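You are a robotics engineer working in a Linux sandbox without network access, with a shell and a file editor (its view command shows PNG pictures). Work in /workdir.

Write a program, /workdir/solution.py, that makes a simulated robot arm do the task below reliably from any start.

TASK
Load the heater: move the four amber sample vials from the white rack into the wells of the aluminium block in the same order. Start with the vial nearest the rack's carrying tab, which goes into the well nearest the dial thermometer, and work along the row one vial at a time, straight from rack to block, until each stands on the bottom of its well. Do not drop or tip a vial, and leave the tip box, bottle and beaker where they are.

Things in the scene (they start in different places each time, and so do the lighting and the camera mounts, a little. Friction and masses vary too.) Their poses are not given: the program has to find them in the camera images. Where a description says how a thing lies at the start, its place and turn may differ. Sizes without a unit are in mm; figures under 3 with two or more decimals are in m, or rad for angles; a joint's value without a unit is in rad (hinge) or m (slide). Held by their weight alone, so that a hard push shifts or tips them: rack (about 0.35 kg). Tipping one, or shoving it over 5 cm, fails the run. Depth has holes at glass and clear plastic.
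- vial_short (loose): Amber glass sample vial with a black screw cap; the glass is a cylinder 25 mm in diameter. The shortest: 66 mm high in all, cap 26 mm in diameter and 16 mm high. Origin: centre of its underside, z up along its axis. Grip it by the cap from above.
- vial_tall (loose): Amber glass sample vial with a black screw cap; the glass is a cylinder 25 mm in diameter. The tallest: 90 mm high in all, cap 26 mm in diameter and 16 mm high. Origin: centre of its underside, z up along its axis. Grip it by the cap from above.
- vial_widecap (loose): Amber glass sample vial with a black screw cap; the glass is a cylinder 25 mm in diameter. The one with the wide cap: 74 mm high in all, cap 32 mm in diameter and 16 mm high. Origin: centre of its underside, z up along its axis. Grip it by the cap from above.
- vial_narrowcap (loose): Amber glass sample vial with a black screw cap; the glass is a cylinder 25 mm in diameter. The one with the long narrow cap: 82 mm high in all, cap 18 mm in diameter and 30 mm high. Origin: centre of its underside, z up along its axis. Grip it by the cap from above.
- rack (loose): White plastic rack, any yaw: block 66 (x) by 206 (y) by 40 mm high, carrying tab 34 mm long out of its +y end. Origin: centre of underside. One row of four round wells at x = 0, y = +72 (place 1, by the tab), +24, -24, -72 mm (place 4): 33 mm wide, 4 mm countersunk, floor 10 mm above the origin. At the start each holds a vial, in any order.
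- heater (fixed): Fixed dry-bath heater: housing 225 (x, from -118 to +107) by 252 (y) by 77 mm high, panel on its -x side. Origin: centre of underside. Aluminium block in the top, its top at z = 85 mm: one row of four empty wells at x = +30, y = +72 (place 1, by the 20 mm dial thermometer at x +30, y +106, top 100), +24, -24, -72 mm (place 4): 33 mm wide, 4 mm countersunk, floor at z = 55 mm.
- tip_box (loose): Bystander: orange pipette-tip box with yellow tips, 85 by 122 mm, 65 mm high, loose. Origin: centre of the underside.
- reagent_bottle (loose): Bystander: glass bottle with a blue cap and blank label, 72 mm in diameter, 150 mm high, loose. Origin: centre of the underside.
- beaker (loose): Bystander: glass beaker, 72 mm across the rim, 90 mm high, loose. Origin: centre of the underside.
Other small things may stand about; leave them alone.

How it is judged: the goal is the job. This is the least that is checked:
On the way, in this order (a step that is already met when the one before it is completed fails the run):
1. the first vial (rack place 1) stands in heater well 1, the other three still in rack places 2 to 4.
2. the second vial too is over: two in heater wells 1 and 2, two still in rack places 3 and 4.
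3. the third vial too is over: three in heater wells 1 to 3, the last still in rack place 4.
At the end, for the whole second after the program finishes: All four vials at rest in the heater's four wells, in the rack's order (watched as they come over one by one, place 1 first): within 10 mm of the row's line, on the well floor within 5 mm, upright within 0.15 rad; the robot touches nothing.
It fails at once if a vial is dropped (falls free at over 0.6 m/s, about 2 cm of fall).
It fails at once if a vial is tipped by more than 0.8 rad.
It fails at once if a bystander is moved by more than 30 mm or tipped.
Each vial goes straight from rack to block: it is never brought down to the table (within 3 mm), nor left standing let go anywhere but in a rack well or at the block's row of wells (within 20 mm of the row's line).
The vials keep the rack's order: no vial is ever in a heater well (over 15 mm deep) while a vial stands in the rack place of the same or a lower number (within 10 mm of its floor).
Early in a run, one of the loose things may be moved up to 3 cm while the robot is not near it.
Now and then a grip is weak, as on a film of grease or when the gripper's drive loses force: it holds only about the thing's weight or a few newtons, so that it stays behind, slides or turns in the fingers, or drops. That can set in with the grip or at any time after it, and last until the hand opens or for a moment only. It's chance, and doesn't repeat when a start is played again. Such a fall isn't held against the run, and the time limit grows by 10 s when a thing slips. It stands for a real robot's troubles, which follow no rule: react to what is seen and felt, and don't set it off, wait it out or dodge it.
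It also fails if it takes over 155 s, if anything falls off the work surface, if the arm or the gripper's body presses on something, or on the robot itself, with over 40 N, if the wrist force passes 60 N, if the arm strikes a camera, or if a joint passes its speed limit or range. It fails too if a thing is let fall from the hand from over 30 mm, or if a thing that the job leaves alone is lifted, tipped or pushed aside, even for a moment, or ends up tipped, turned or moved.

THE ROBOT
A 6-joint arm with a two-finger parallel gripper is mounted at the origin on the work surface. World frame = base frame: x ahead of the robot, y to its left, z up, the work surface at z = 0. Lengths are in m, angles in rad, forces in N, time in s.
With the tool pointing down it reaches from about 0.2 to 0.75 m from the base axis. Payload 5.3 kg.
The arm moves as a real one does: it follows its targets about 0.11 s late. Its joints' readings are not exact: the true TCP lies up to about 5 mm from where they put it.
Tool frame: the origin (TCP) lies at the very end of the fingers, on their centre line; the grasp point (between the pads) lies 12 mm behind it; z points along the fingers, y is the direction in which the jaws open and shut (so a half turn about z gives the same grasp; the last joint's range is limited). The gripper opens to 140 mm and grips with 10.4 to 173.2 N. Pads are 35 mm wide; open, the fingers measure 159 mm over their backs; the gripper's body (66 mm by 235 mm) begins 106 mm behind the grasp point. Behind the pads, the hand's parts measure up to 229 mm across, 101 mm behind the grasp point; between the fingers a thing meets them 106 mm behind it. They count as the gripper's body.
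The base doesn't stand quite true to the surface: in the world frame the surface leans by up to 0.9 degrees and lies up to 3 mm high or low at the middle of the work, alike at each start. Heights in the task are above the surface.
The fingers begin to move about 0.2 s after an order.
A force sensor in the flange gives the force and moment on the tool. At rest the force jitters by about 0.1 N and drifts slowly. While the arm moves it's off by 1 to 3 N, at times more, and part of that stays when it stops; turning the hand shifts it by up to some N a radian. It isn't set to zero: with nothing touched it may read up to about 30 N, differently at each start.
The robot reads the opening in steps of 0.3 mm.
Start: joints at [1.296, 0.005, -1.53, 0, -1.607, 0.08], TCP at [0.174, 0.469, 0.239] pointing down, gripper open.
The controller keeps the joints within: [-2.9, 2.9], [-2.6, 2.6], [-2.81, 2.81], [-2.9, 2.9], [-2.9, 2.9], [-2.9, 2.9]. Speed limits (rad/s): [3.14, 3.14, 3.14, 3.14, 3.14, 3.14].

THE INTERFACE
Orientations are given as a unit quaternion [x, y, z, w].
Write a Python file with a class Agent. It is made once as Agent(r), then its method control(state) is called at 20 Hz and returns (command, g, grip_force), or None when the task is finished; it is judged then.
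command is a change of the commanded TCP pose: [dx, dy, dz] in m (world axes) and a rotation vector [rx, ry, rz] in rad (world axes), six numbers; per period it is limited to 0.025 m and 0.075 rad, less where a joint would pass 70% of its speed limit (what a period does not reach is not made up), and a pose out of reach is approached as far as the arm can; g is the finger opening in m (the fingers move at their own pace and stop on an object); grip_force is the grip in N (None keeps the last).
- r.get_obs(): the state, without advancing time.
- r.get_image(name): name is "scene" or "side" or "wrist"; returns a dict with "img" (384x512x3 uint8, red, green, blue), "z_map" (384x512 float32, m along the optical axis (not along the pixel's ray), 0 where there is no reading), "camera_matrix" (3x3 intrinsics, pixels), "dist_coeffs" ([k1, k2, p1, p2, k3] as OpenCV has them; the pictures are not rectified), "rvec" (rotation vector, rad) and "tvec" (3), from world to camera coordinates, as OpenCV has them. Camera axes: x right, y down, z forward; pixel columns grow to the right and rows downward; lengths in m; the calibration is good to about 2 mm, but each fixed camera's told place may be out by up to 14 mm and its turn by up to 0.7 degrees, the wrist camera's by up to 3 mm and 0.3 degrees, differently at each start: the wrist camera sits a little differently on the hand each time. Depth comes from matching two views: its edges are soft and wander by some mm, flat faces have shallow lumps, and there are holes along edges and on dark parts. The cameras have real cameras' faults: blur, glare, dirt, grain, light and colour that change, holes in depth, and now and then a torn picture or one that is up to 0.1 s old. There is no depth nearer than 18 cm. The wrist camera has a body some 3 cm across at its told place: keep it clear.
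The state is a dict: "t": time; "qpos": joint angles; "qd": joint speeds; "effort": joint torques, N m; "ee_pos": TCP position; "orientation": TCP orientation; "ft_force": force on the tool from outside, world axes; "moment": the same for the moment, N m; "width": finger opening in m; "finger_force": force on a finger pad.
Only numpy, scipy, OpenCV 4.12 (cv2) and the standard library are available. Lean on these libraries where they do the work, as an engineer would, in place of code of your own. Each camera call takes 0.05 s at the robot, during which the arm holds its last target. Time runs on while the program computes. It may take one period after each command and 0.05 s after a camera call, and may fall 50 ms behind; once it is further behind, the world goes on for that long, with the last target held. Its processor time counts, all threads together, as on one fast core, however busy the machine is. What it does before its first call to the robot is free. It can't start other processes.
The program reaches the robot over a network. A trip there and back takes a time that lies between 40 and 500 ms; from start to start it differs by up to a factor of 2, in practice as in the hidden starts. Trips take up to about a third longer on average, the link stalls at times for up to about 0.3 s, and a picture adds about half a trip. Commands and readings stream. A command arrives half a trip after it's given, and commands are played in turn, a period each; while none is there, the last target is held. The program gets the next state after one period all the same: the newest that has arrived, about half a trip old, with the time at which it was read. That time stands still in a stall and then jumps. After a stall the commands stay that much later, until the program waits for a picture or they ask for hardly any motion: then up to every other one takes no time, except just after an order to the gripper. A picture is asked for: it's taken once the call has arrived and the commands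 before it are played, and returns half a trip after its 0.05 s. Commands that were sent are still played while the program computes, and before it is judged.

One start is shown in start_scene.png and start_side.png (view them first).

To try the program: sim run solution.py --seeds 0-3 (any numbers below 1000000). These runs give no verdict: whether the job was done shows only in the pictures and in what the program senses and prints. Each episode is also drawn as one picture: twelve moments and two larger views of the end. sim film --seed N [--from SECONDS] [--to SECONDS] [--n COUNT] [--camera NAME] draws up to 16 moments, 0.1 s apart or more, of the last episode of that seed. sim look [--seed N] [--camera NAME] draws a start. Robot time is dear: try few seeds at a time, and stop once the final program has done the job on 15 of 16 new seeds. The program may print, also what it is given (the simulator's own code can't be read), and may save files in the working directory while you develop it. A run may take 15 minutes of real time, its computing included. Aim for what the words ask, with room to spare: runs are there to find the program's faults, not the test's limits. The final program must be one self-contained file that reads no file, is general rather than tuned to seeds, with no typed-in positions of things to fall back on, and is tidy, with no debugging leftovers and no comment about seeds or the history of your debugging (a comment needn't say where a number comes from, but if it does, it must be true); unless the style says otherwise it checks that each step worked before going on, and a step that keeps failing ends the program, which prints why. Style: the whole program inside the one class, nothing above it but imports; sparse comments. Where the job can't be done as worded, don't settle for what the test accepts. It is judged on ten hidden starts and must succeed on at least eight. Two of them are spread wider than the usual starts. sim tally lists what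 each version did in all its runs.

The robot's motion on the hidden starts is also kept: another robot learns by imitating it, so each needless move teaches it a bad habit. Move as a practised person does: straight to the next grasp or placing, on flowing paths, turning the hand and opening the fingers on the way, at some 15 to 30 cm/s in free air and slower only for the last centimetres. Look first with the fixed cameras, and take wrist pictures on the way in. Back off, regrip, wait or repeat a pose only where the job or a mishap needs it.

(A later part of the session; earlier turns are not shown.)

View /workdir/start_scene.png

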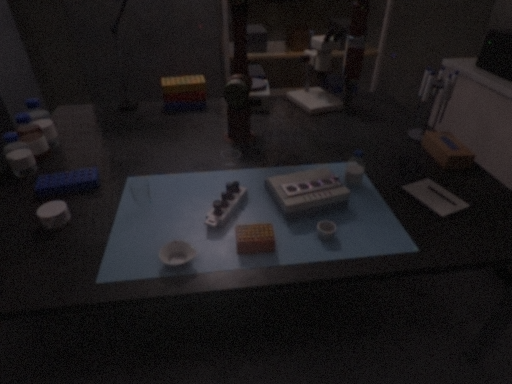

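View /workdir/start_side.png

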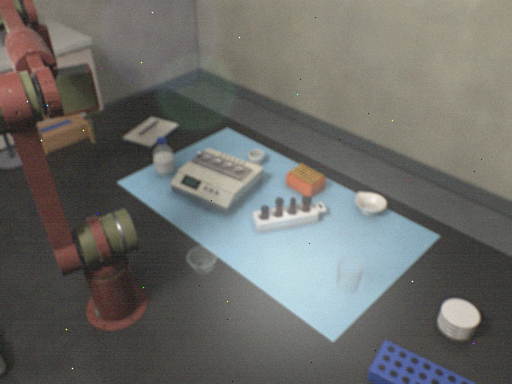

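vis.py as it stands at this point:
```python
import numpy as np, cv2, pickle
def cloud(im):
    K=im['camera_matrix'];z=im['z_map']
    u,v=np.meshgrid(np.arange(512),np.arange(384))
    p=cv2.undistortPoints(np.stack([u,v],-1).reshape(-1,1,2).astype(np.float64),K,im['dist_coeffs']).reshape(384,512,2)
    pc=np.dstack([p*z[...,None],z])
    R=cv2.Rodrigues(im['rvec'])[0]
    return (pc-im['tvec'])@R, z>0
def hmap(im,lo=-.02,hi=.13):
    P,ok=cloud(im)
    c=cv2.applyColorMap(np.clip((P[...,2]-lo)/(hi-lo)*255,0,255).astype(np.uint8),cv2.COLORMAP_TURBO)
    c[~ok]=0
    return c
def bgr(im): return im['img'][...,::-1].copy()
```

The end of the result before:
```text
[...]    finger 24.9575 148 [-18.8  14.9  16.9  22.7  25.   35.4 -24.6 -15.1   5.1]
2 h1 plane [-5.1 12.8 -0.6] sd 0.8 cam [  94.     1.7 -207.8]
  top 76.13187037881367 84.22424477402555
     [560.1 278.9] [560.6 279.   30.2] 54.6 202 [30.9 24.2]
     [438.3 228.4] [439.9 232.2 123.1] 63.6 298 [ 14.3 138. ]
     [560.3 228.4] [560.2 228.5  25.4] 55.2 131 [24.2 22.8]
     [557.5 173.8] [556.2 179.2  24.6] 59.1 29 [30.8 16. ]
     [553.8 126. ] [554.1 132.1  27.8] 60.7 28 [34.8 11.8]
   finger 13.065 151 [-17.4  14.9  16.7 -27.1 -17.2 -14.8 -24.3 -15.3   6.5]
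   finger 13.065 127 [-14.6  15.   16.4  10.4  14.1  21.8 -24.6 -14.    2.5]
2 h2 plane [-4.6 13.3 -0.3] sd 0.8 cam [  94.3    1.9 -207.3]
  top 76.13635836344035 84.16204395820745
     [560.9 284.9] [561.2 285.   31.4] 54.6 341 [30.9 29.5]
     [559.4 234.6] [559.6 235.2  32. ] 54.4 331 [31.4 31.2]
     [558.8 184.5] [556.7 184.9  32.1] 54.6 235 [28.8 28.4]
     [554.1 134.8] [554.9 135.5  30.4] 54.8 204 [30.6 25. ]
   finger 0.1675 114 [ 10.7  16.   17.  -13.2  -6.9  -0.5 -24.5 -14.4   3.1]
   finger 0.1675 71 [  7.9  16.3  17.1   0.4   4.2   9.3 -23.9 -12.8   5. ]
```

```bash
cd /workdir; cat > an2.py <<'E'
from vis import *
out=[]
for f in range(3):
  R,H,d=pickle.load(open('data/w%02d.pkl'%f,'rb'))
  for tag,im,st in d:
    if tag not in('r2','h2'):continue
    P,ok=cloud(im)
    c0=np.array((R if tag[0]=='r' else H)[1:3])
    m=ok&(np.linalg.norm(P[...,:2]-c0,axis=2)<.25)&(abs(P[...,2])<.03)
    Q=P[m];A=np.c_[Q[:,:2]-c0,np.ones(len(Q))];c=np.array([0,0,np.median(Q[:,2])])
    for t in(.01,.004,.003,.002):
      k=abs(Q[:,2]-A@c)<t;c=np.linalg.lstsq(A[k],Q[k,2],rcond=None)[0]
    h=P[...,2]-(P[...,:2]-c0)@c[:2]-c[2]
    near=ok&(np.linalg.norm(P[...,:2]-c0,axis=2)<.19)
    for lo,hi in ([(.036,.043)] if tag[0]=='r' else [(.073,.09),(.081,.088)]):
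      m=(near&(h>lo)&(h<hi)).astype(np.uint8);m=cv2.morphologyEx(m,cv2.MORPH_OPEN,np.ones((2,2)));n,L,s,_=cv2.connectedComponentsWithStats(m);k=L==1+s[1:,4].argmax()
      q=(P[k][:,:2]*1000).astype(np.float32);rc=cv2.minAreaRect(q);print(f,tag,lo,np.round(rc[0],1),np.round(rc[1],1),round(rc[2],1))
    a=np.radians(rc[2]+(90 if rc[1][0]>rc[1][1] else 0));Rm=np.array([[np.cos(a),np.sin(a)],[-np.sin(a),np.cos(a)]])
    q=(P[near][:,:2]*1000-rc[0])@Rm.T;g=np.zeros((320,320,3),np.uint8)
    col=cv2.applyColorMap(np.clip(h[near]/.11*255,0,255).astype(np.uint8)[:,None],cv2.COLORMAP_TURBO)[:,0]
    ij=np.round(q+160).astype(int);k=((ij>=0)&(ij<320)).all(1);g[ij[k,1],ij[k,0]]=col[k]
    g=cv2.resize(g,None,fx=2,fy=2,interpolation=0);g[::40,::4]=255;g[::4,::40]=255;out.append(g)
cv2.imwrite('v.png',np.vstack([np.hstack(out[0::2]),np.hstack(out[1::2])]))
from scipy.spatial.transform import Rotation as Ro
import glob
for f in sorted(glob.glob('data/g*.pkl')):
  d=pickle.load(open(f,'rb'));im=d['wrist'][0];st=d['st'];P,ok=cloud(im);T=Ro.from_quat(st['orientation']).as_matrix();Pt=(P-st['ee_pos'])@T
  r=[]
  for sg in(-1,1):
    k=ok&(abs(Pt[...,0])<.012)&(Pt[...,2]<-.003)&(Pt[...,2]>-.03)&(abs(Pt[...,1]*sg-.07)<.008);r+=[k.sum(),np.median(Pt[k][:,1])*1000]
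  print(f,np.round(r,1),round((r[1]+r[3])/2,1))
E
python3 an2.py
```

View /workdir/v.png

```text
0 r2 0.036 [492.3 168.6] [ 68.3 260.1] 32.7
0 h2 0.073 [ 555.5 -198.3] [275.1 193.3] 76.7
0 h2 0.081 [ 569.  -184.1] [227.6  72. ] 76.7
1 r2 0.036 [443.  236.6] [ 72.1 258.4] 5.7
1 h2 0.073 [ 575.4 -183.4] [194.6 278.6] 6.5
1 h2 0.081 [ 581.7 -162.4] [ 73.3 227.1] 6.0
2 r2 0.036 [ 516.6 -150. ] [244.   68.6] 71.3
2 h2 0.073 [549.8 196.7] [277.  193.6] 87.2
2 h2 0.081 [560.2 214.2] [228.8  71.6] 87.3
data/g00.pkl [228.  -72.5 192.   68.4] -2.0
data/g01.pkl [214.  -69.6 200.   70.8] 0.6
data/g02.pkl [221.  -69.3 211.   70.8] 0.7
data/g03.pkl [233.  -70.  222.   70.3] 0.1
data/g04.pkl [215.  -69.9 211.   70.1] 0.1
data/g05.pkl [221.  -69.8 201.   70.7] 0.5
data/g06.pkl [225.  -70.8 194.   69.4] -0.7
data/g07.pkl [209.  -69.3 203.   71. ] 0.8
```

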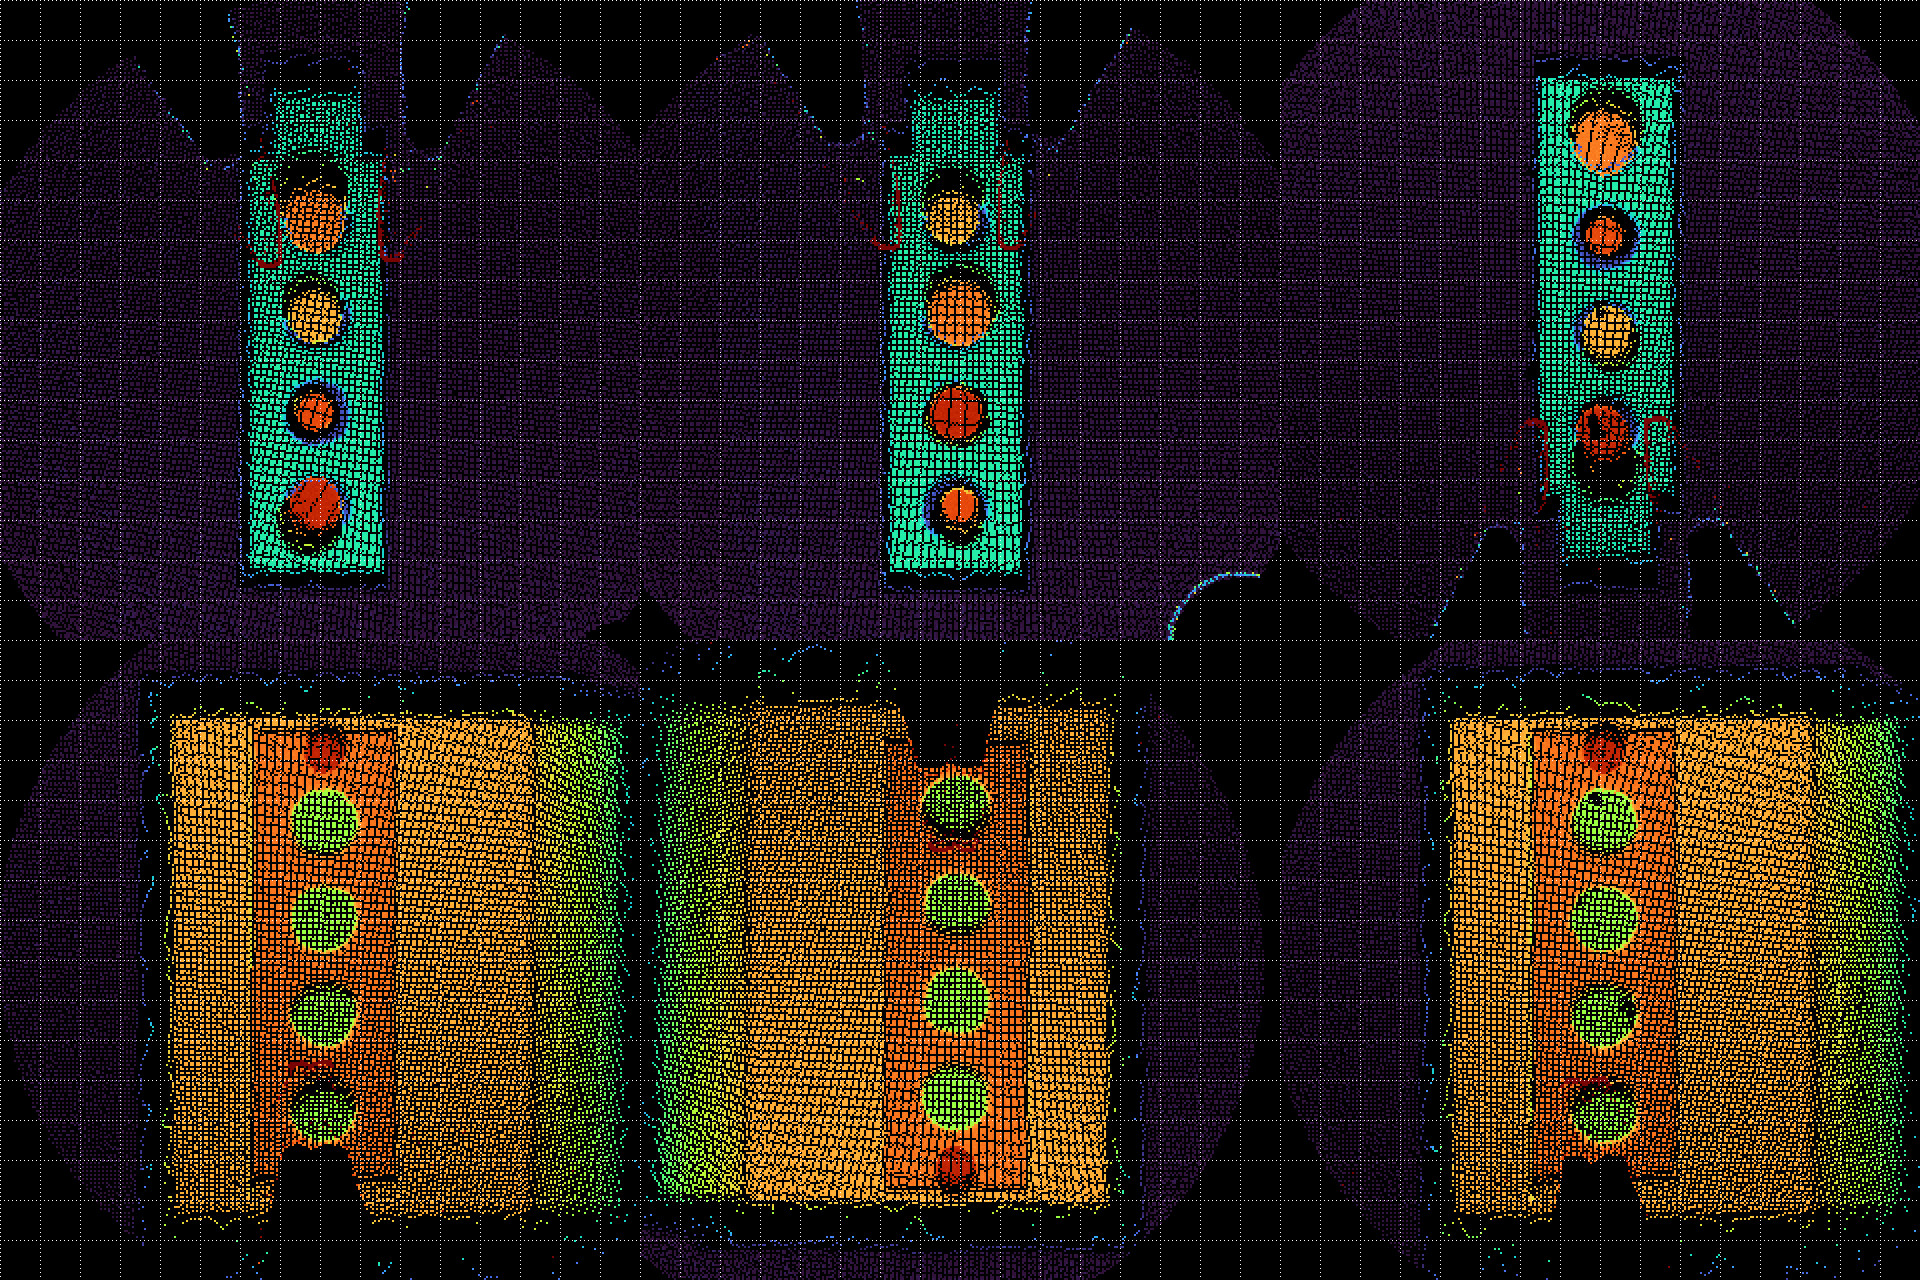

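```bash
cd /workdir; cat > solution.py <<'E'
import cv2
import numpy as np
from scipy.interpolate import BPoly
from scipy.optimize import least_squares
from scipy.spatial.transform import Rotation


class Agent:
    """Moves four vials from the rack into the heater block, in order.

    A pose is [x, y, z, lean about x, lean about y, yaw]; the hand's has the tool pointing down.
    """

    DT = 0.05
    ROW = np.array([0.072, 0.024, -0.024, -0.072])
    RACK_FLOOR, RACK_TOP = 0.010, 0.040
    BLOCK_X, BLOCK_FLOOR, BLOCK_TOP = 0.030, 0.055, 0.085
    VIALS = ((0.066, 0.026), (0.074, 0.032), (0.082, 0.018), (0.090, 0.026))  # height, cap width
    GRIP_DEPTH, GRIP_FORCE, OPENING = 0.022, 15.0, 0.056
    SPEED, ACCEL, TURN_RATE = 0.29, 0.8, 1.3
    TRIES = 4

    class Failure(Exception):
        pass

    def __init__(self, r):
        cv2.setNumThreads(1)
        self.r = r
        self.rays = {}
        self.jaws = self.OPENING
        self.placed = []
        self.steps = self.job()

    def control(self, state):
        self.state = state
        try:
            return next(self.steps, None)
        except self.Failure as why:
            print(f"Stopped: {why}")
            return None

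    # ---- the job

    def job(self):
        self.survey()
        for place in range(4):
            yield from self.transfer(place)
        yield from self.follow(self.line(self.pose, self.raised(self.pose, 0.07)))
        yield from self.rest(4)
        print("All four vials stand in the heater.")

    def survey(self):
        tool = Rotation.from_quat(self.state["orientation"]).as_matrix()
        self.pose = np.r_[self.state["ee_pos"], 0, 0, np.arctan2(tool[1, 0], tool[0, 0])]
        for _ in range(self.TRIES):
            wrist = self.picture("wrist")
            views = [self.levelled(self.picture(name), (0.4, 0), 0.5) for name in ("scene", "side")]
            self.calibrate(wrist, tool)
            turn = np.radians(np.arange(0, 360, 7.5))
            found = [self.search(views, model, (0.4, 0), (0.36, 0.64), 0.008, turn)
                     for model in (self.rack_model(), self.heater_model())]
            ground = self.levelled(wrist, self.pose[:2], 0.4)["ground"]
            self.rack, self.heater = (self.on_ground(ground, f) for f in found)
            points = np.vstack([v["points"] for v in views])
            tall = points[(abs(points[:, 2] - 0.15) < 0.03) & (np.hypot(*points[:, :2].T) > 0.25)]
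            self.tall = np.unique(np.round(tall / 0.015), axis=0) * 0.015
            self.choose_yaws()
            return

    def choose_yaws(self):
        """Jaws across both rows, with the least turning that the last joint allows."""
        def options(site):
            yaws = site[5] + np.pi / 2 + np.pi * np.arange(-4, 4)
            return yaws[abs(yaws - np.arctan2(site[1], site[0])) < 2.5]
        pairs = [(a, b) for a in options(self.rack) for b in options(self.heater)]
        self.rack_yaw, self.heater_yaw = min(
            pairs, key=lambda p: abs(p[0] - self.pose[5]) + 7 * abs(p[0] - p[1]))

    def transfer(self, place):
        for _ in range(self.TRIES):
            vial = yield from self.pick(place)
            if vial and (yield from self.deliver(place, vial)):
                self.placed.append(vial)
                return
        raise self.Failure(f"vial {place + 1} could not be carried over")

    def pick(self, place):
        def hover():
            return self.hand_at(self.rack, (0, self.ROW[place], 0.15), self.rack_yaw)

        self.jaws = self.OPENING
        for _ in range(self.TRIES):
            yield from self.follow(self.arch(hover(), place))
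            view = yield from self.look()
            rack = self.locate(view, self.rack, self.rack_model(), flip=place == 0)
            if rack is None:
                continue
            self.rack = rack
            cap = self.cap(self.local(rack, view["world"]) - (0, self.ROW[place], 0), 0.068, 0.108)
            if cap is not None and np.linalg.norm(hover()[:2] - self.pose[:2]) < 0.05:
                break
        else:
            raise self.Failure(f"no vial seen in rack place {place + 1}")
        vial = min(self.VIALS, key=lambda v: abs(v[0] + self.RACK_FLOOR - cap[2]))
        grasp = self.hand_at(rack, cap + (0, self.ROW[place], -self.GRIP_DEPTH), self.rack_yaw)
        grasp[:3] -= self.tool(grasp) @ (0, self.jaw_offset, 0)
        yield from self.follow(self.descent(grasp, self.GRIP_DEPTH + 0.01), slow_end=0.12)
        self.jaws = 0.0
        for _ in range(40):
            yield from self.rest(1)
            if self.state["finger_force"] > 0.5 * self.GRIP_FORCE or self.state["width"] < vial[1] - 0.004:
                break
        return vial if abs(self.state["width"] - vial[1]) < 0.003 else None

    def deliver(self, place, vial):
        height, width = vial

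        def lost():
            return self.state["width"] < width - 0.004

        def over_well(z):
            pose = self.hand_at(self.heater, (self.BLOCK_X, self.ROW[place], z + height), self.heater_yaw)
            pose[:3] -= self.tool(pose) @ held
            return pose

        held = np.array([0, self.jaw_offset, -self.GRIP_DEPTH])
        for _ in range(self.TRIES):
            path = self.arch(over_well(self.BLOCK_TOP + 0.045), place, height - self.GRIP_DEPTH)
            if not (yield from self.follow(path, stop=lost)):
                return False
            view = yield from self.look()
            heater = self.locate(view, self.heater, self.heater_model(), flip=place == 0)
            cap = self.held_cap(view, width)
            if heater is None or cap is None:
                continue
            self.heater, held = heater, cap
            seat = over_well(self.BLOCK_FLOOR)
            if np.linalg.norm(seat[:2] - self.pose[:2]) > 0.05:
                continue
            path = self.descent(seat, self.BLOCK_TOP - self.BLOCK_FLOOR + 0.012)
            yield from self.follow(path, slow_end=0.08)
            yield from self.rest(2)
            self.jaws = self.OPENING
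            yield from self.rest(2)
            view = yield from self.look()
            cap = self.cap(self.local(heater, view["world"]) - (self.BLOCK_X, self.ROW[place], 0), 0.11, 0.16)
            return cap is not None and abs(cap[2] - height - self.BLOCK_FLOOR) < 0.004
        raise self.Failure(f"heater well {place + 1} was not found")

    # ---- frames

    @staticmethod
    def frame(pose):
        return (Rotation.from_rotvec([pose[3], pose[4], 0]) * Rotation.from_rotvec([0, 0, pose[5]])).as_matrix()

    def tool(self, pose):
        return self.frame(pose) * (1, -1, -1)

    def local(self, site, points):
        return (points - site[:3]) @ self.frame(site)

    def world(self, site, points):
        return site[:3] + np.asarray(points) @ self.frame(site).T

    def on_ground(self, ground, fit, z=0.0):
        return np.r_[self.world(ground, (fit[0], fit[1], z)), ground[3:5], fit[2]]

    def hand_at(self, site, point, near_yaw):
        across = site[5] + np.pi / 2
        yaw = across + np.pi * np.round((near_yaw - across) / np.pi)
        return np.r_[self.world(site, point), site[3:5], yaw]

    def raised(self, pose, rise):
        return np.r_[self.world(pose, (0, 0, rise)), pose[3:]]

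    # ---- seeing

    def picture(self, name):
        shot = self.r.get_image(name)
        depth = shot["z_map"].ravel()
        if name not in self.rays:
            pixels = np.indices(shot["z_map"].shape[::-1], np.float32).T.reshape(-1, 1, 2)
            rays = cv2.undistortPoints(pixels, shot["camera_matrix"], shot["dist_coeffs"])
            self.rays[name] = cv2.convertPointsToHomogeneous(rays)[:, 0]
        seen = (depth > 0) & (depth < 2)
        axes = cv2.Rodrigues(np.asarray(shot["rvec"], float))[0]
        eye = -np.ravel(shot["tvec"]) @ axes
        points = self.rays[name][seen] * depth[seen, None]
        return {"camera": points, "world": points @ axes + eye, "eye": eye, "axes": axes}

    def look(self):
        yield from self.rest(2)
        return self.picture("wrist")

    def calibrate(self, view, tool):
        """Finds the camera's told mount, and where it sees the middle of the open jaws."""
        self.mount = (view["axes"] @ tool, (view["eye"] - self.state["ee_pos"]) @ tool)
        x, y, z = self.in_hand(view).T
        pads = (abs(x) < 0.012) & (z < -0.003) & (z > -0.03) & (abs(abs(y) - self.state["width"] / 2) < 0.008)
        sides = y[pads & (y < 0)], y[pads & (y > 0)]
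        self.jaw_offset = np.mean([np.median(s) for s in sides]) if min(map(len, sides)) > 20 else 0.0

    def in_hand(self, view):
        return view["camera"][view["camera"][:, 2] < 0.26] @ self.mount[0] + self.mount[1]

    def levelled(self, view, centre, radius):
        """The points around a centre, in the frame of the work surface fitted to them."""
        points = view["world"]
        points = points[(abs(points[:, 0] - centre[0]) < radius) & (abs(points[:, 1] - centre[1]) < 1.5 * radius)]
        low = points[::7][abs(points[::7, 2]) < 0.05]
        if len(low) < 100:
            return None
        design = np.c_[low[:, :2], np.ones(len(low))]
        plane = np.array([0, 0, np.median(low[:, 2])])
        for band in (0.02, 0.012, 0.007, 0.005, 0.004):
            flat = abs(low[:, 2] - design @ plane) < band
            plane = np.linalg.lstsq(design[flat], low[flat, 2], rcond=None)[0]
        ground = np.array([0, 0, plane[2], plane[1], -plane[0], 0])
        return {"ground": ground, "points": self.local(ground, points), "eye": self.local(ground, view["eye"])}

    # A model is a list of level slices: (height, top of what fills it, weight, signed distance into it).

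    @staticmethod
    def box(x, y, x0, x1, y0, y1):
        return np.minimum(np.minimum(x - x0, x1 - x), np.minimum(y - y0, y1 - y))

    def off_row(self, x, y):
        return np.hypot(x, abs(abs(y) - 0.048) - 0.024)

    def rack_model(self):
        def body(x, y):
            outline = np.maximum(self.box(x, y, -0.033, 0.033, -0.103, 0.103), self.box(x, y, -0.022, 0.022, 0, 0.137))
            return np.minimum(outline, self.off_row(x, y) - 0.0165)
        return [(0.032, 0.047, 1, body), (0.066, 0.108, 2, lambda x, y: 0.014 - self.off_row(x, y))]

    def heater_model(self):
        def block(x, y):
            x = x - self.BLOCK_X
            return np.minimum(self.box(x, y, -0.035, 0.035, -0.105, 0.118), self.off_row(x, y) - 0.0165)
        return [(0.080, 0.090, 1, block),
                (0.066, 0.105, 1, lambda x, y: self.box(x, y, -0.088, 0.107, -0.126, 0.126)),
                (0.092, 0.106, 2, lambda x, y: 0.010 - np.hypot(x - self.BLOCK_X, y - 0.106))]

    @staticmethod
    def section(view, low, high):
        """Where rays end on something that fills a slice (+1) and where they pass through it (-1)."""
        points, eye = view["points"], view["eye"]
        points = points[points[:, 2] < high]
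        reach = np.minimum(1, (eye[2] - low) / (eye[2] - points[:, 2]))
        return eye[:2] + (points[:, :2] - eye[:2]) * reach[:, None], np.where(reach < 1, -1.0, 1.0)

    def search(self, views, model, centre, span, cell, yaws):
        """Best (x, y, yaw) of a model on a grid; the views may disagree by a couple of cells."""
        half = int(0.19 / cell)
        steps = (np.array(span) / cell).astype(int)
        shape = 2 * (steps + half) + 1
        maps = []
        for view in views:
            layers = []
            for low, high, weight, _ in model:
                xy, label = self.section(view, low, high)
                ij = np.round((xy - centre) / cell).astype(int) + steps + half
                inside = (ij[:, 0] >= 0) & (ij[:, 0] < shape[0]) & (ij[:, 1] >= 0) & (ij[:, 1] < shape[1])
                votes = np.bincount(ij[inside] @ (shape[1], 1), label[inside], shape.prod())
                layers.append(weight * np.sign(votes).reshape(shape))
            maps.append(np.dstack(layers).astype(np.float32))
        grid = np.mgrid[-half:half + 1, -half:half + 1].reshape(2, -1).T * cell
        best = (-np.inf,)
        for yaw in yaws:
            x, y = self.planar(grid, (0, 0, yaw))
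            depth = np.stack([part[3](x, y) for part in model], -1).reshape(2 * half + 1, 2 * half + 1, -1)
            template = (np.clip(depth / cell * 2, -1, 1) * (depth > -0.02)).astype(np.float32)
            scores = [cv2.matchTemplate(m, template, cv2.TM_CCORR) for m in maps]
            total = sum(cv2.dilate(s, np.ones((5, 5))) + 0.1 * s for s in scores)
            if total.max() > best[0]:
                best = (total.max(), np.unravel_index(total.argmax(), total.shape), yaw)
        return np.r_[centre + (best[1] - steps) * cell, best[2]]

    @staticmethod
    def planar(xy, fit):
        c, s = np.cos(fit[2]), np.sin(fit[2])
        return ((xy - fit[:2]) @ np.array([[c, -s], [s, c]])).T

    def locate(self, view, site, model, flip):
        """A site's pose from a wrist picture, or None where the model does not fit it."""
        view = self.levelled(view, site[:2], 0.24)
        if view is None:
            return None
        yaws = site[5] + np.radians(np.arange(-16, 17, 4))
        sparse = dict(view, points=view["points"][::3])
        fit = self.search([sparse], model, site[:2], (0.055, 0.055), 0.005, np.r_[yaws, yaws + np.pi] if flip else yaws)
        low, high, _, distance = model[0]
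        xy, label = self.section(view, low, high)
        near = distance(*self.planar(xy, fit)) > -0.015
        xy, label = xy[near], label[near]
        for soft in (0.003, 0.0015):
            edge = abs(distance(*self.planar(xy, fit))) < 3 * soft
            if edge.sum() < 300:
                return None
            rim, side = xy[edge], label[edge]
            fit = least_squares(lambda f: np.tanh(distance(*self.planar(rim, f)) / soft) - side, fit,
                                x_scale=(1e-3, 1e-3, 1e-2), ftol=1e-4, max_nfev=12).x
        depth = distance(*self.planar(xy, fit))
        inner, outer = label[depth > 0.003], label[depth < -0.003]
        if min(len(inner), len(outer)) < 200 or min(inner.mean(), -outer.mean()) < 0.7:
            return None
        z = view["points"][:, 2]
        face = view["points"][(z > low) & (z < high)]
        top = np.median(face[distance(*self.planar(face[:, :2], fit)) > 0.003, 2])
        nominal = min((self.RACK_TOP, self.BLOCK_TOP), key=lambda h: abs(h - top))
        return self.on_ground(view["ground"], fit, top - nominal)

    @staticmethod
    def cap(points, low, high):
        """Centre of the top of a cap that stands near the z axis."""
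        points = points[(points[:, 2] > low) & (points[:, 2] < high)]
        points = points[np.hypot(*points[:, :2].T) < 0.024]
        if len(points) < 30:
            return None
        top = np.median(points[np.hypot(*(points[:, :2] - np.median(points[:, :2], 0)).T) < 0.012, 2])
        points = points[abs(points[:, 2] - top) < 0.002]
        if len(points) < 30:
            return None
        return np.r_[np.percentile(points[:, :2], (3, 97), axis=0).mean(0), top]

    def held_cap(self, view, width):
        """Centre of the top of the held cap, in the tool frame as the camera sees it."""
        points = self.in_hand(view)
        between = points[abs(points[:, 1] - self.jaw_offset) < width / 2 - 0.003]
        cap = self.cap(between * (1, 1, -1), 0.0, 0.04)
        return None if cap is None else np.array([cap[0], self.jaw_offset, -cap[2]])

    # ---- moving

    @staticmethod
    def curve(*poses):
        return BPoly(np.array(poses)[:, None], [0, 1])(np.linspace(0, 1, 120))

    def line(self, start, end):
        return self.curve(start, end)

    def descent(self, end, straight):
        """Swings onto the axis of the end pose and comes straight down the last part."""
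        gate = self.raised(end, straight)
        gap = max(0.0, self.pose[2] - gate[2])
        bend = self.curve(self.pose, self.raised(gate, 0.5 * gap), self.raised(gate, 0.25 * gap), gate)
        return np.vstack([bend, self.line(gate, end)[1:]])

    def arch(self, end, place, hang=0.0):
        """The lowest arch to a pose that keeps the fingers, and what hangs below them, off everything."""
        things = [np.c_[self.tall[:, :2], self.tall[:, 2] + 0.03, np.full(len(self.tall), 0.09)]]
        for k in range(4):
            if k < place:
                top = self.world(self.heater, (self.BLOCK_X, self.ROW[k], self.BLOCK_FLOOR + self.placed[k][0]))
            elif k > place:
                top = self.world(self.rack, (0, self.ROW[k], self.RACK_FLOOR + self.VIALS[-1][0]))
            else:
                continue
            things.append([[*top[:2], top[2] + 0.015, 0.040]])
        things.append([[*self.heater[:2], self.heater[2] + self.BLOCK_TOP + 0.03, 0.2]])
        things = np.vstack(things)

        rise = self.RACK_TOP if hang else self.GRIP_DEPTH + 0.008
        gate = self.raised(self.pose, rise if self.pose[2] < 0.14 else 0.0)
        for level in max(gate[2], end[2]) + np.arange(0, 0.2, 0.01):
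            up, over = self.raised(gate, level - gate[2]), self.raised(end, level - end[2])
            path = self.curve(gate, up, up, over, over, end)
            near = np.linalg.norm(path[:, None, :2] - things[:, :2], axis=2) < things[:, 3]
            low = path[:, 2:3] - hang < things[:, 2]
            ends = np.minimum(*(np.linalg.norm(path[:, :2] - p[:2], axis=1) for p in (gate, end))) < 0.005
            if not (near & low)[~ends].any():
                break
        return np.vstack([self.line(self.pose, gate)[:-1], path])

    def follow(self, path, stop=None, slow_end=None):
        """Runs a path from rest to rest; returns False if stop() cut it short."""
        for pose in self.timed(path, slow_end):
            if stop and stop():
                return False
            yield self.step(pose)
        return True

    def timed(self, path, slow_end):
        scaled = path[:, [0, 1, 2, 5]] * (1, 1, 1, self.SPEED / self.TURN_RATE / 2)
        along = np.r_[0, np.cumsum(np.linalg.norm(np.diff(scaled, axis=0), axis=1))]
        if along[-1] < 1e-3:
            return path[-1:]
        s, ds = np.linspace(0, along[-1], int(along[-1] / 0.002) + 4, retstep=True)
        path = np.stack([np.interp(s, along, column) for column in path.T], 1)
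        slope = np.gradient(path, ds, axis=0)
        bend = np.linalg.norm(np.gradient(slope[:, :3], ds, axis=0), axis=1)
        limit = np.minimum(self.SPEED, np.sqrt(self.ACCEL / (bend + 1e-6)))
        limit = np.minimum(limit, self.TURN_RATE / (abs(slope[:, 5]) + 1e-6))
        if slow_end:
            left = s[-1] - s
            limit = np.minimum(limit, np.interp(left, (0.0, 0.012, 0.035, 0.06), (0.03, slow_end, slow_end, self.SPEED)))
        limit[[0, -1]] = 0
        speed = np.sqrt((limit ** 2 + 2 * self.ACCEL * abs(s[:, None] - s)).min(1))
        times = np.r_[0, np.cumsum(2 * ds / (speed[1:] + speed[:-1]))]
        ticks = np.interp(np.arange(-2, times[-1] / self.DT + 4) * self.DT, times, s)
        ticks = np.convolve(ticks, np.ones(3) / 3, "valid")[2:]
        return np.stack([np.interp(ticks, s, column) for column in path.T], 1)

    def step(self, pose):
        turn = Rotation.from_matrix(self.frame(pose) @ self.frame(self.pose).T).as_rotvec()
        command = np.r_[pose[:3] - self.pose[:3], turn]
        self.pose = pose
        return command, self.jaws, self.GRIP_FORCE

    def rest(self, periods):
        for _ in range(periods):
            yield self.step(self.pose)
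E
cat > t1.py <<'E'
import pickle,glob,time,numpy as np
from solution import Agent
np.set_printoptions(precision=4,suppress=True,linewidth=200)
class R:
    def __init__(s,d):s.d=d
    def get_image(s,n):return s.d[n][0]
for f in sorted(glob.glob('data/g*.pkl')):
    d=pickle.load(open(f,'rb'));a=Agent(R(d));a.state=d['st'];t=time.process_time();a.survey();print(f,a.rack,a.heater,a.jaw_offset.round(4),len(a.tall),round(time.process_time()-t,2))
for f in sorted(glob.glob('data/w*.pkl')):
    Rk,H,d=pickle.load(open(f,'rb'))
    for tag,im,st in d:
        a.r=R({'wrist':[im]});t=time.process_time();v=a.picture('wrist');c=Rk if tag[0]=='r' else H
        site=np.array([c[1],c[2],0,0,0,c[3]]);s=a.locate(v,site,a.rack_model() if tag[0]=='r' else a.heater_model(),True)
        print(tag,s,round(time.process_time()-t,3))
        if tag[0]=='r' and s is not None: print('    ',[a.cap(a.local(s,v['world'])-(0,y,0),.068,.108) for y in a.ROW])
E
OMP_NUM_THREADS=1 python3 t1.py
```

```text
data/g00.pkl [ 0.528  -0.136  -0.0053  0.0094  0.0054  2.8798] [ 0.536   0.208  -0.0021  0.0094  0.0054  0.    ] -0.002 32 4.14
data/g01.pkl [ 0.432   0.264  -0.0013  0.0107  0.0082  3.2725] [ 0.544  -0.168  -0.0068  0.0107  0.0082  0.1309] 0.0006 23 3.5
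data/g02.pkl [ 0.504  -0.2    -0.0059  0.0101  0.0035  4.9742] [ 0.544   0.2    -0.002   0.0101  0.0035  6.0214] 0.0007 28 3.59
data/g03.pkl [ 0.64    0.16   -0.0047  0.009   0.0055  3.6652] [ 0.528  -0.2    -0.0074  0.009   0.0055  6.1523] 0.0001 33 3.51
data/g04.pkl [ 0.488  -0.2    -0.0046  0.0097  0.0066  0.5236] [ 0.512   0.176  -0.0011  0.0097  0.0066  6.1523] 0.0001 36 3.39
data/g05.pkl [ 0.48    0.192  -0.0009  0.0094  0.0015  3.6652] [ 0.544  -0.168  -0.0044  0.0094  0.0015  6.0214] 0.0005 31 3.47
data/g06.pkl [ 0.568  -0.256  -0.0023  0.0071  0.0041  4.5815] [0.528  0.224  0.0013 0.0071 0.0041 0.1309] -0.0007 24 3.44
data/g07.pkl [0.584  0.256  0.0007 0.0091 0.006  5.4978] [ 0.568  -0.184  -0.0032  0.0091  0.006   0.    ] 0.0008 31 3.54
r0 [ 0.4782  0.1862 -0.0019  0.0143  0.0002  3.7121] 0.237
     [array([ 0.0003, -0.001 ,  0.0842]), array([ 0.0001, -0.0021,  0.0756]), array([ 0.0002, -0.0003,  0.0913]), array([-0.0003,  0.0009,  0.1002])]
r1 None 0.2
r2 [ 0.4785  0.1863 -0.0017  0.0152 -0.0003  3.7134] 0.197
     [array([ 0.0005, -0.0011,  0.0842]), array([ 0.0003, -0.0009,  0.0761]), array([-0.0003, -0.0008,  0.0917]), array([-0.0002,  0.0021,  0.1002])]
h1 [ 0.5366 -0.1781 -0.0067  0.0151 -0.0004 -0.2275] 0.254
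h2 [ 0.5378 -0.1786 -0.0064  0.0154 -0.0012 -0.2287] 0.27
r0 [ 0.4373  0.2586 -0.      0.0106  0.0065  3.2404] 0.191
     [array([0.0009, 0.0003, 0.0758]), array([-0.0014,  0.0004,  0.0843]), array([ 0.0001, -0.0017,  0.0997]), array([-0.0012,  0.0008,  0.0919])]
r1 None 0.202
r2 [0.438  0.2589 0.0003 0.0124 0.0056 3.2409] 0.211
     [array([0.0012, 0.0008, 0.0761]), array([-0.0019,  0.0004,  0.0843]), array([-0.0003, -0.0006,  0.1   ]), array([-0.0019,  0.0016,  0.0916])]
h1 [ 0.5486 -0.1691 -0.0053  0.0138  0.0061  0.1103] 0.255
h2 [ 0.5497 -0.1689 -0.0053  0.0143  0.0053  0.1096] 0.265
r0 [ 0.5192 -0.1316 -0.0057  0.0148  0.003   2.8126] 0.185
     [array([-0.0029, -0.0007,  0.0997]), array([-0.0002, -0.0025,  0.0761]), array([-0.001 , -0.0024,  0.0914]), array([-0.0005, -0.0005,  0.0844])]
r1 [ 0.5184 -0.1312 -0.0054  0.0145  0.0035  2.8124] 0.187
     [None, array([ 0.001 , -0.0017,  0.0759]), array([-0.0009, -0.0021,  0.0905]), array([-0.0015, -0.0004,  0.0842])]
r2 [ 0.5199 -0.1316 -0.0053  0.015   0.0025  2.8121] 0.197
     [array([-0.0017,  0.0005,  0.0998]), array([ 0.0009, -0.0006,  0.0762]), array([-0.001 , -0.0007,  0.0919]), array([-0.0006,  0.0006,  0.0844])]
h1 [ 0.5278  0.213  -0.0012  0.0103  0.0036 -0.04  ] 0.254
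h2 [ 0.5281  0.2138 -0.001   0.0141  0.0032 -0.0485] 0.265
```

```bash
cd /workdir; cat > t2.py <<'E'
import pickle,glob,time,numpy as np,cProfile,pstats,cv2
from solution import Agent
np.set_printoptions(precision=4,suppress=True,linewidth=200)
class R:
    def __init__(s,d):s.d=d
    def get_image(s,n):return s.d[n][0]
d=pickle.load(open('data/g01.pkl','rb'));a=Agent(R(d));a.state=d['st']
cProfile.run('a.survey()','p');pstats.Stats('p').sort_stats('tottime').print_stats(8)
Rk,H,d=pickle.load(open('data/w01.pkl','rb'))
tag,im,st=d[1];a.r=R({'wrist':[im]});c=Rk;site=np.array([c[1],c[2],0,0,0,c[3]])
o=a.search
def s(*k):
    r=o(*k);print(r);return r
a.search=s
cProfile.run("v=a.picture('wrist');a.locate(v,site,a.rack_model(),True)",'p');pstats.Stats('p').sort_stats('tottime').print_stats(8)
for n,k in((47,47),(64,64),(77,77)):
  for sh in((139,209),(99,99)):
    m=np.random.rand(*sh,3).astype('f');t=time.time();cv2.matchTemplate(m,m[:n,:k],cv2.TM_CCORR);print(n,sh,time.time()-t)
E
OMP_NUM_THREADS=1 python3 t2.py | grep -v '^$'
```

```text
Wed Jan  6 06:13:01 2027    p
         5889 function calls in 3.450 seconds
   Ordered by: internal time
   List reduced from 156 to 8 due to restriction <8>
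   ncalls  tottime  percall  cumtime  percall filename:lineno(function)
      192    3.183    0.017    3.183    0.017 {matchTemplate}
        3    0.050    0.017    0.050    0.017 {undistortPoints}
        2    0.046    0.023    3.322    1.661 /workdir/solution.py:252(search)
       10    0.043    0.004    0.043    0.004 /workdir/solution.py:244(section)
        3    0.033    0.011    0.094    0.031 /workdir/solution.py:178(picture)
        3    0.013    0.004    0.029    0.010 /workdir/solution.py:206(levelled)
        6    0.007    0.001    0.008    0.001 /workdir/solution.py:159(local)
      192    0.007    0.000    0.007    0.000 {dilate}
[0.435  0.305  3.2289]
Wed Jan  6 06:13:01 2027    p
         6678 function calls (6613 primitive calls) in 0.219 seconds
   Ordered by: internal time
   List reduced from 277 to 8 due to restriction <8>
   ncalls  tottime  percall  cumtime  percall filename:lineno(function)
       18    0.138    0.008    0.138    0.008 {matchTemplate}
        1    0.011    0.011    0.011    0.011 /workdir/solution.py:178(picture)
        3    0.008    0.003    0.008    0.003 /workdir/solution.py:244(section)
      156    0.007    0.000    0.007    0.000 /workdir/solution.py:223(box)
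       96    0.007    0.000    0.008    0.000 /workdir/solution.py:227(off_row)
       78    0.007    0.000    0.007    0.000 /workdir/solution.py:279(planar)
        1    0.005    0.005    0.156    0.156 /workdir/solution.py:252(search)
        1    0.005    0.005    0.009    0.009 /workdir/solution.py:206(levelled)
47 (139, 209) 0.020652294158935547
47 (99, 99) 0.01153254508972168
64 (139, 209) 0.020600318908691406
64 (99, 99) 0.011653423309326172
77 (139, 209) 0.020647287368774414
77 (99, 99) 0.011753082275390625
```

```bash
cd /workdir; python3 - <<'E'
s=open('solution.py').read()
a=s.index('    def search(');b=s.index('    @staticmethod\n    def planar')
s=s[:a]+'''    def search(self, views, model, centre, span, cell, yaws):
        """Best (x, y, yaw) of a model on a grid; the views may disagree by a couple of cells."""
        half = int(0.18 / cell)
        steps = (np.array(span) / cell).astype(int)
        shape = tuple(fft.next_fast_len(int(n), True) for n in 2 * (steps + half) + 1)
        maps = []
        for view in views:
            layers = []
            for low, high, weight, _ in model:
                xy, label = self.section(view, low, high)
                i, j = (np.round((xy - centre) / cell).astype(int) + steps + half).T
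                inside = (i >= 0) & (i < shape[0]) & (j >= 0) & (j < shape[1])
                votes = np.bincount((i * shape[1] + j)[inside], label[inside], np.prod(shape)).reshape(shape)
                layers += [weight * (votes > 0), weight * (votes < 0)]
            maps.append(layers)
        maps = fft.rfft2(np.float32(maps))
        grid = np.mgrid[-half:half + 1, -half:half + 1].reshape(2, -1).T * cell
        best = (-np.inf,)
        for yaw in yaws:
            template = []
            for *_, distance in model:
                depth = distance(*self.planar(grid, (0, 0, yaw))).reshape(2 * half + 1, -1)
                fill = np.clip(2 * depth / cell, -1, 1)
                template += [fill * (depth > -0.02), -np.maximum(fill, 0)]
            scores = fft.irfft2((maps * fft.rfft2(np.float32(template), shape).conj()).sum(1), shape)
            scores = scores[:, :2 * steps[0] + 1, :2 * steps[1] + 1]
            total = sum(cv2.dilate(s, np.ones((5, 5))) + 0.1 * s for s in scores)
            if total.max() > best[0]:
                best = (total.max(), np.unravel_index(total.argmax(), total.shape), yaw)
        return np.r_[centre + (best[1] - steps) * cell, best[2]]

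'''+s[b:]
s=s.replace("from scipy.interpolate","from scipy import fft\nfrom scipy.interpolate")
open('solution.py','w').write(s)
E
OMP_NUM_THREADS=1 python3 t1.py
cat > dbg.txt <<'E'


import pickle as _pk, os as _os, time as _tm
_Base = Agent
class Agent(_Base):
    def __init__(s, r):
        super().__init__(r); s.log=[]; s.pics=[]; s.ev=[]
        np.set_printoptions(precision=1,suppress=True,linewidth=200)
        outer=s
        class Tap:
            def get_image(t,n):
                im=r.get_image(n); outer.pics.append((n,outer.state['t'],dict(im,z_map=im['z_map'].astype(np.float32)),outer.state,getattr(outer,'pose',None))); return im
            def get_obs(t): return r.get_obs()
        s.r=Tap()
    def say(s,*a): print('%.2f'%s.state['t'],*a)
    def control(s, st):
        try: out=super().control(st)
        except Exception:
            import traceback; print(traceback.format_exc()); out=None
        s.log.append((st,getattr(s,'pose',None),s.jaws))
        if out is None:
            n='%d_%d'%(_tm.time()%100000,abs(s.log[0][0]['ft_force'][0])*1000); print('saved',n)
            _pk.dump((s.log,s.pics),open('/workdir/data/r%s.pkl'%n,'wb'))
        return out
    def locate(s,v,site,*a,**k):
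        o=super().locate(v,site,*a,**k)
        s.say('locate',None if o is None else (o-site)*1000); return o
    def cap(s,*a,**k):
        o=super().cap(*a,**k); s.say('  cap',None if o is None else o*1000); return o
E
cat > go.sh <<'E'
cat solution.py dbg.txt > dev.py; sim run dev.py --seeds $1
E
sh go.sh 0-1
```

```text
data/g00.pkl [ 0.528  -0.136  -0.0053  0.0094  0.0054  2.8798] [ 0.536   0.208  -0.0021  0.0094  0.0054  0.    ] -0.002 32 0.42
data/g01.pkl [ 0.432   0.264  -0.0013  0.0107  0.0082  3.2725] [ 0.544  -0.168  -0.0068  0.0107  0.0082  0.1309] 0.0006 23 0.53
data/g02.pkl [ 0.504  -0.2    -0.0059  0.0101  0.0035  4.9742] [ 0.544   0.2    -0.002   0.0101  0.0035  6.0214] 0.0007 28 0.38
data/g03.pkl [ 0.64    0.16   -0.0047  0.009   0.0055  3.6652] [ 0.528  -0.2    -0.0074  0.009   0.0055  6.1523] 0.0001 33 0.48
data/g04.pkl [ 0.488  -0.2    -0.0046  0.0097  0.0066  0.5236] [ 0.512   0.176  -0.0011  0.0097  0.0066  6.1523] 0.0001 36 0.59
data/g05.pkl [ 0.48    0.192  -0.0009  0.0094  0.0015  3.6652] [ 0.544  -0.168  -0.0044  0.0094  0.0015  6.0214] 0.0005 31 0.45
data/g06.pkl [ 0.568  -0.256  -0.0023  0.0071  0.0041  4.5815] [0.528  0.224  0.0013 0.0071 0.0041 0.1309] -0.0007 24 0.51
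data/g07.pkl [0.584  0.256  0.0007 0.0091 0.006  5.4978] [ 0.568  -0.184  -0.0032  0.0091  0.006   0.    ] 0.0008 31 0.48
r0 [ 0.4782  0.1862 -0.0019  0.0143  0.0002  3.7121] 0.056
     [array([ 0.0003, -0.001 ,  0.0842]), array([ 0.0001, -0.0021,  0.0756]), array([ 0.0002, -0.0003,  0.0913]), array([-0.0003,  0.0009,  0.1002])]
r1 [ 0.4768  0.1859 -0.0019  0.0137  0.0003  3.7128] 0.057
     [None, array([ 0.0008, -0.0008,  0.0757]), array([ 0.0001, -0.0002,  0.0902]), array([-0.0008,  0.0014,  0.0996])]
r2 [ 0.4785  0.1863 -0.0017  0.0152 -0.0003  3.7134] 0.066
     [array([ 0.0005, -0.0011,  0.0842]), array([ 0.0003, -0.0009,  0.0761]), array([-0.0003, -0.0008,  0.0917]), array([-0.0002,  0.0021,  0.1002])]
h1 [ 0.5366 -0.1781 -0.0067  0.0151 -0.0004 -0.2275] 0.059
h2 [ 0.5378 -0.1786 -0.0064  0.0154 -0.0012 -0.2287] 0.074
r0 [ 0.4373  0.2586 -0.      0.0106  0.0065  3.2404] 0.054
     [array([0.0009, 0.0003, 0.0758]), array([-0.0014,  0.0004,  0.0843]), array([ 0.0001, -0.0017,  0.0997]), array([-0.0012,  0.0008,  0.0919])]
r1 [0.4372 0.2584 0.0001 0.0091 0.0069 3.2447] 0.058
     [None, array([-0.0017,  0.0008,  0.084 ]), array([-0.    , -0.0006,  0.0997]), array([-0.0018,  0.0005,  0.0911])]
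r2 [0.438  0.2589 0.0003 0.0124 0.0056 3.2409] 0.069
     [array([0.0012, 0.0008, 0.0761]), array([-0.0019,  0.0004,  0.0843]), array([-0.0003, -0.0006,  0.1   ]), array([-0.0019,  0.0016,  0.0916])]
h1 [ 0.5486 -0.1691 -0.0053  0.0138  0.0061  0.1104] 0.072
h2 [ 0.5497 -0.1689 -0.0053  0.0143  0.0053  0.1096] 0.069
r0 [ 0.5192 -0.1316 -0.0057  0.0148  0.003   2.8126] 0.065
     [array([-0.0029, -0.0007,  0.0997]), array([-0.0002, -0.0025,  0.0761]), array([-0.001 , -0.0024,  0.0914]), array([-0.0005, -0.0005,  0.0844])]
r1 [ 0.5184 -0.1312 -0.0054  0.0145  0.0035  2.8124] 0.061
     [None, array([ 0.001 , -0.0017,  0.0759]), array([-0.0009, -0.0021,  0.0905]), array([-0.0015, -0.0004,  0.0842])]
r2 [ 0.5199 -0.1316 -0.0053  0.015   0.0025  2.8121] 0.079
     [array([-0.0017,  0.0005,  0.0998]), array([ 0.0009, -0.0006,  0.0762]), array([-0.001 , -0.0007,  0.0919]), array([-0.0006,  0.0006,  0.0844])]
h1 [ 0.5278  0.213  -0.0012  0.0103  0.0036 -0.04  ] 0.093
h2 [ 0.5281  0.2138 -0.001   0.0141  0.0032 -0.0485] 0.088
seed 0: ran (38.43 s, 0.09 s of it while the program computed)
  peaks (forces smoothed over 0.04 s; joint_speed as a share of its limit): {'wrist_N': 4.67, 'joint_speed': 0.32}
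  printed:
    3.04 locate [  6.   -5.5   1.5   1.5  -2.8 -32.1]
    3.04   cap [ 1.3  0.9 76. ]
    6.83 locate [  4.9  -1.3   1.6   3.1  -2.1 -16.3]
    6.83   cap [ 0.9  0.5 21.6]
    8.47   cap [ -0.2   1.6 121.5]
    10.86 locate [ -1.3  -0.4  -0.1  -0.2   0.5 -11.4]
    10.86   cap [-1.8 -0.5 84.4]
    15.06 locate [ 0.1  0.   0.   0.2 -0.3 -5.5]
    15.06   cap [-0.6  0.4 21.5]
    16.70   cap [ -0.    0.2 129.4]
    19.38 locate [-0.3  0.1 -0.1 -1.7  0.5  3.2]
    19.38   cap [  0.2  -1.1 100.2]
    23.88 locate [ 0.3  0.5 -0.   0.2 -0.1  1.7]
    23.88   cap [-0.2  0.5 21.5]
    25.73   cap [ -0.4   2.7 145.5]
    28.80 locate [-0.4 -0.3  0.  -1.2  0.4  0.9]
    28.80   cap [-2.  -0.5 91. ]
    34.08 locate [ 0.5 -0.3  0.   0.  -0.3 -1.2]
    34.08   cap [-0.8  0.5 22. ]
    35.78   cap [ -0.4   4.2 137.1]
    All four vials stand in the heater.
    saved 16090_3477
seed 1: ran (40.21 s, 0.33 s of it while the program computed)
  peaks (forces smoothed over 0.04 s; joint_speed as a share of its limit): {'wrist_N': 4.19, 'joint_speed': 0.27}
  printed:
    4.46 locate [ -8.4   4.2   0.    5.3  -3.  -68.4]
    4.46   cap [ -2.1   0.2 100. ]
    9.03 locate [ -8.5   5.1   1.    0.7  -1.9 -46.9]
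    9.03   cap [ 0.2 -2.3 21.5]
    10.67   cap [  0.2   2.5 147.7]
    13.45 locate [-0.2  0.1 -0.1 -0.1  0.3  4.6]
    13.45   cap [ 0.7 -1.  76.1]
    17.73 locate [ 0.1  0.1 -0.   2.8 -0.8 -3.2]
    17.73   cap [ 0.3 -2.4 21.6]
    19.37   cap [  0.5   2.1 121.7]
    21.76 locate [-1.3  0.2 -0.1 -0.1  0.3 -5.7]
    21.76   cap [-0.6 -1.5 91.4]
    24.79 locate [0.  0.1 0.  0.1 0.  1.2]
    24.79   cap [ 2.9 -1.8 91. ]
    28.73 locate [ 0.4  0.9  0.   1.  -0.2 -0.8]
    28.73   cap [-0.2 -1.9 22.4]
    30.37   cap [ -0.1   4.2 136.6]
    32.49 locate [-2.4  0.9 -0.  -0.3  0.5  3.3]
    32.49   cap [-0.3 -0.8 84.3]
    35.92 locate [ 0.3 -0.2  0.2  0.2  0.4  0.9]
    35.92   cap [-0.1 -2.  21.6]
    37.57   cap [ -0.2   0.4 129.5]
    All four vials stand in the heater.
    saved 16105_844
seed 0 drawn, picture: /workdir/pics/film_13_0.png
seed 1 drawn, picture: /workdir/pics/film_13_1.png
2 run
```

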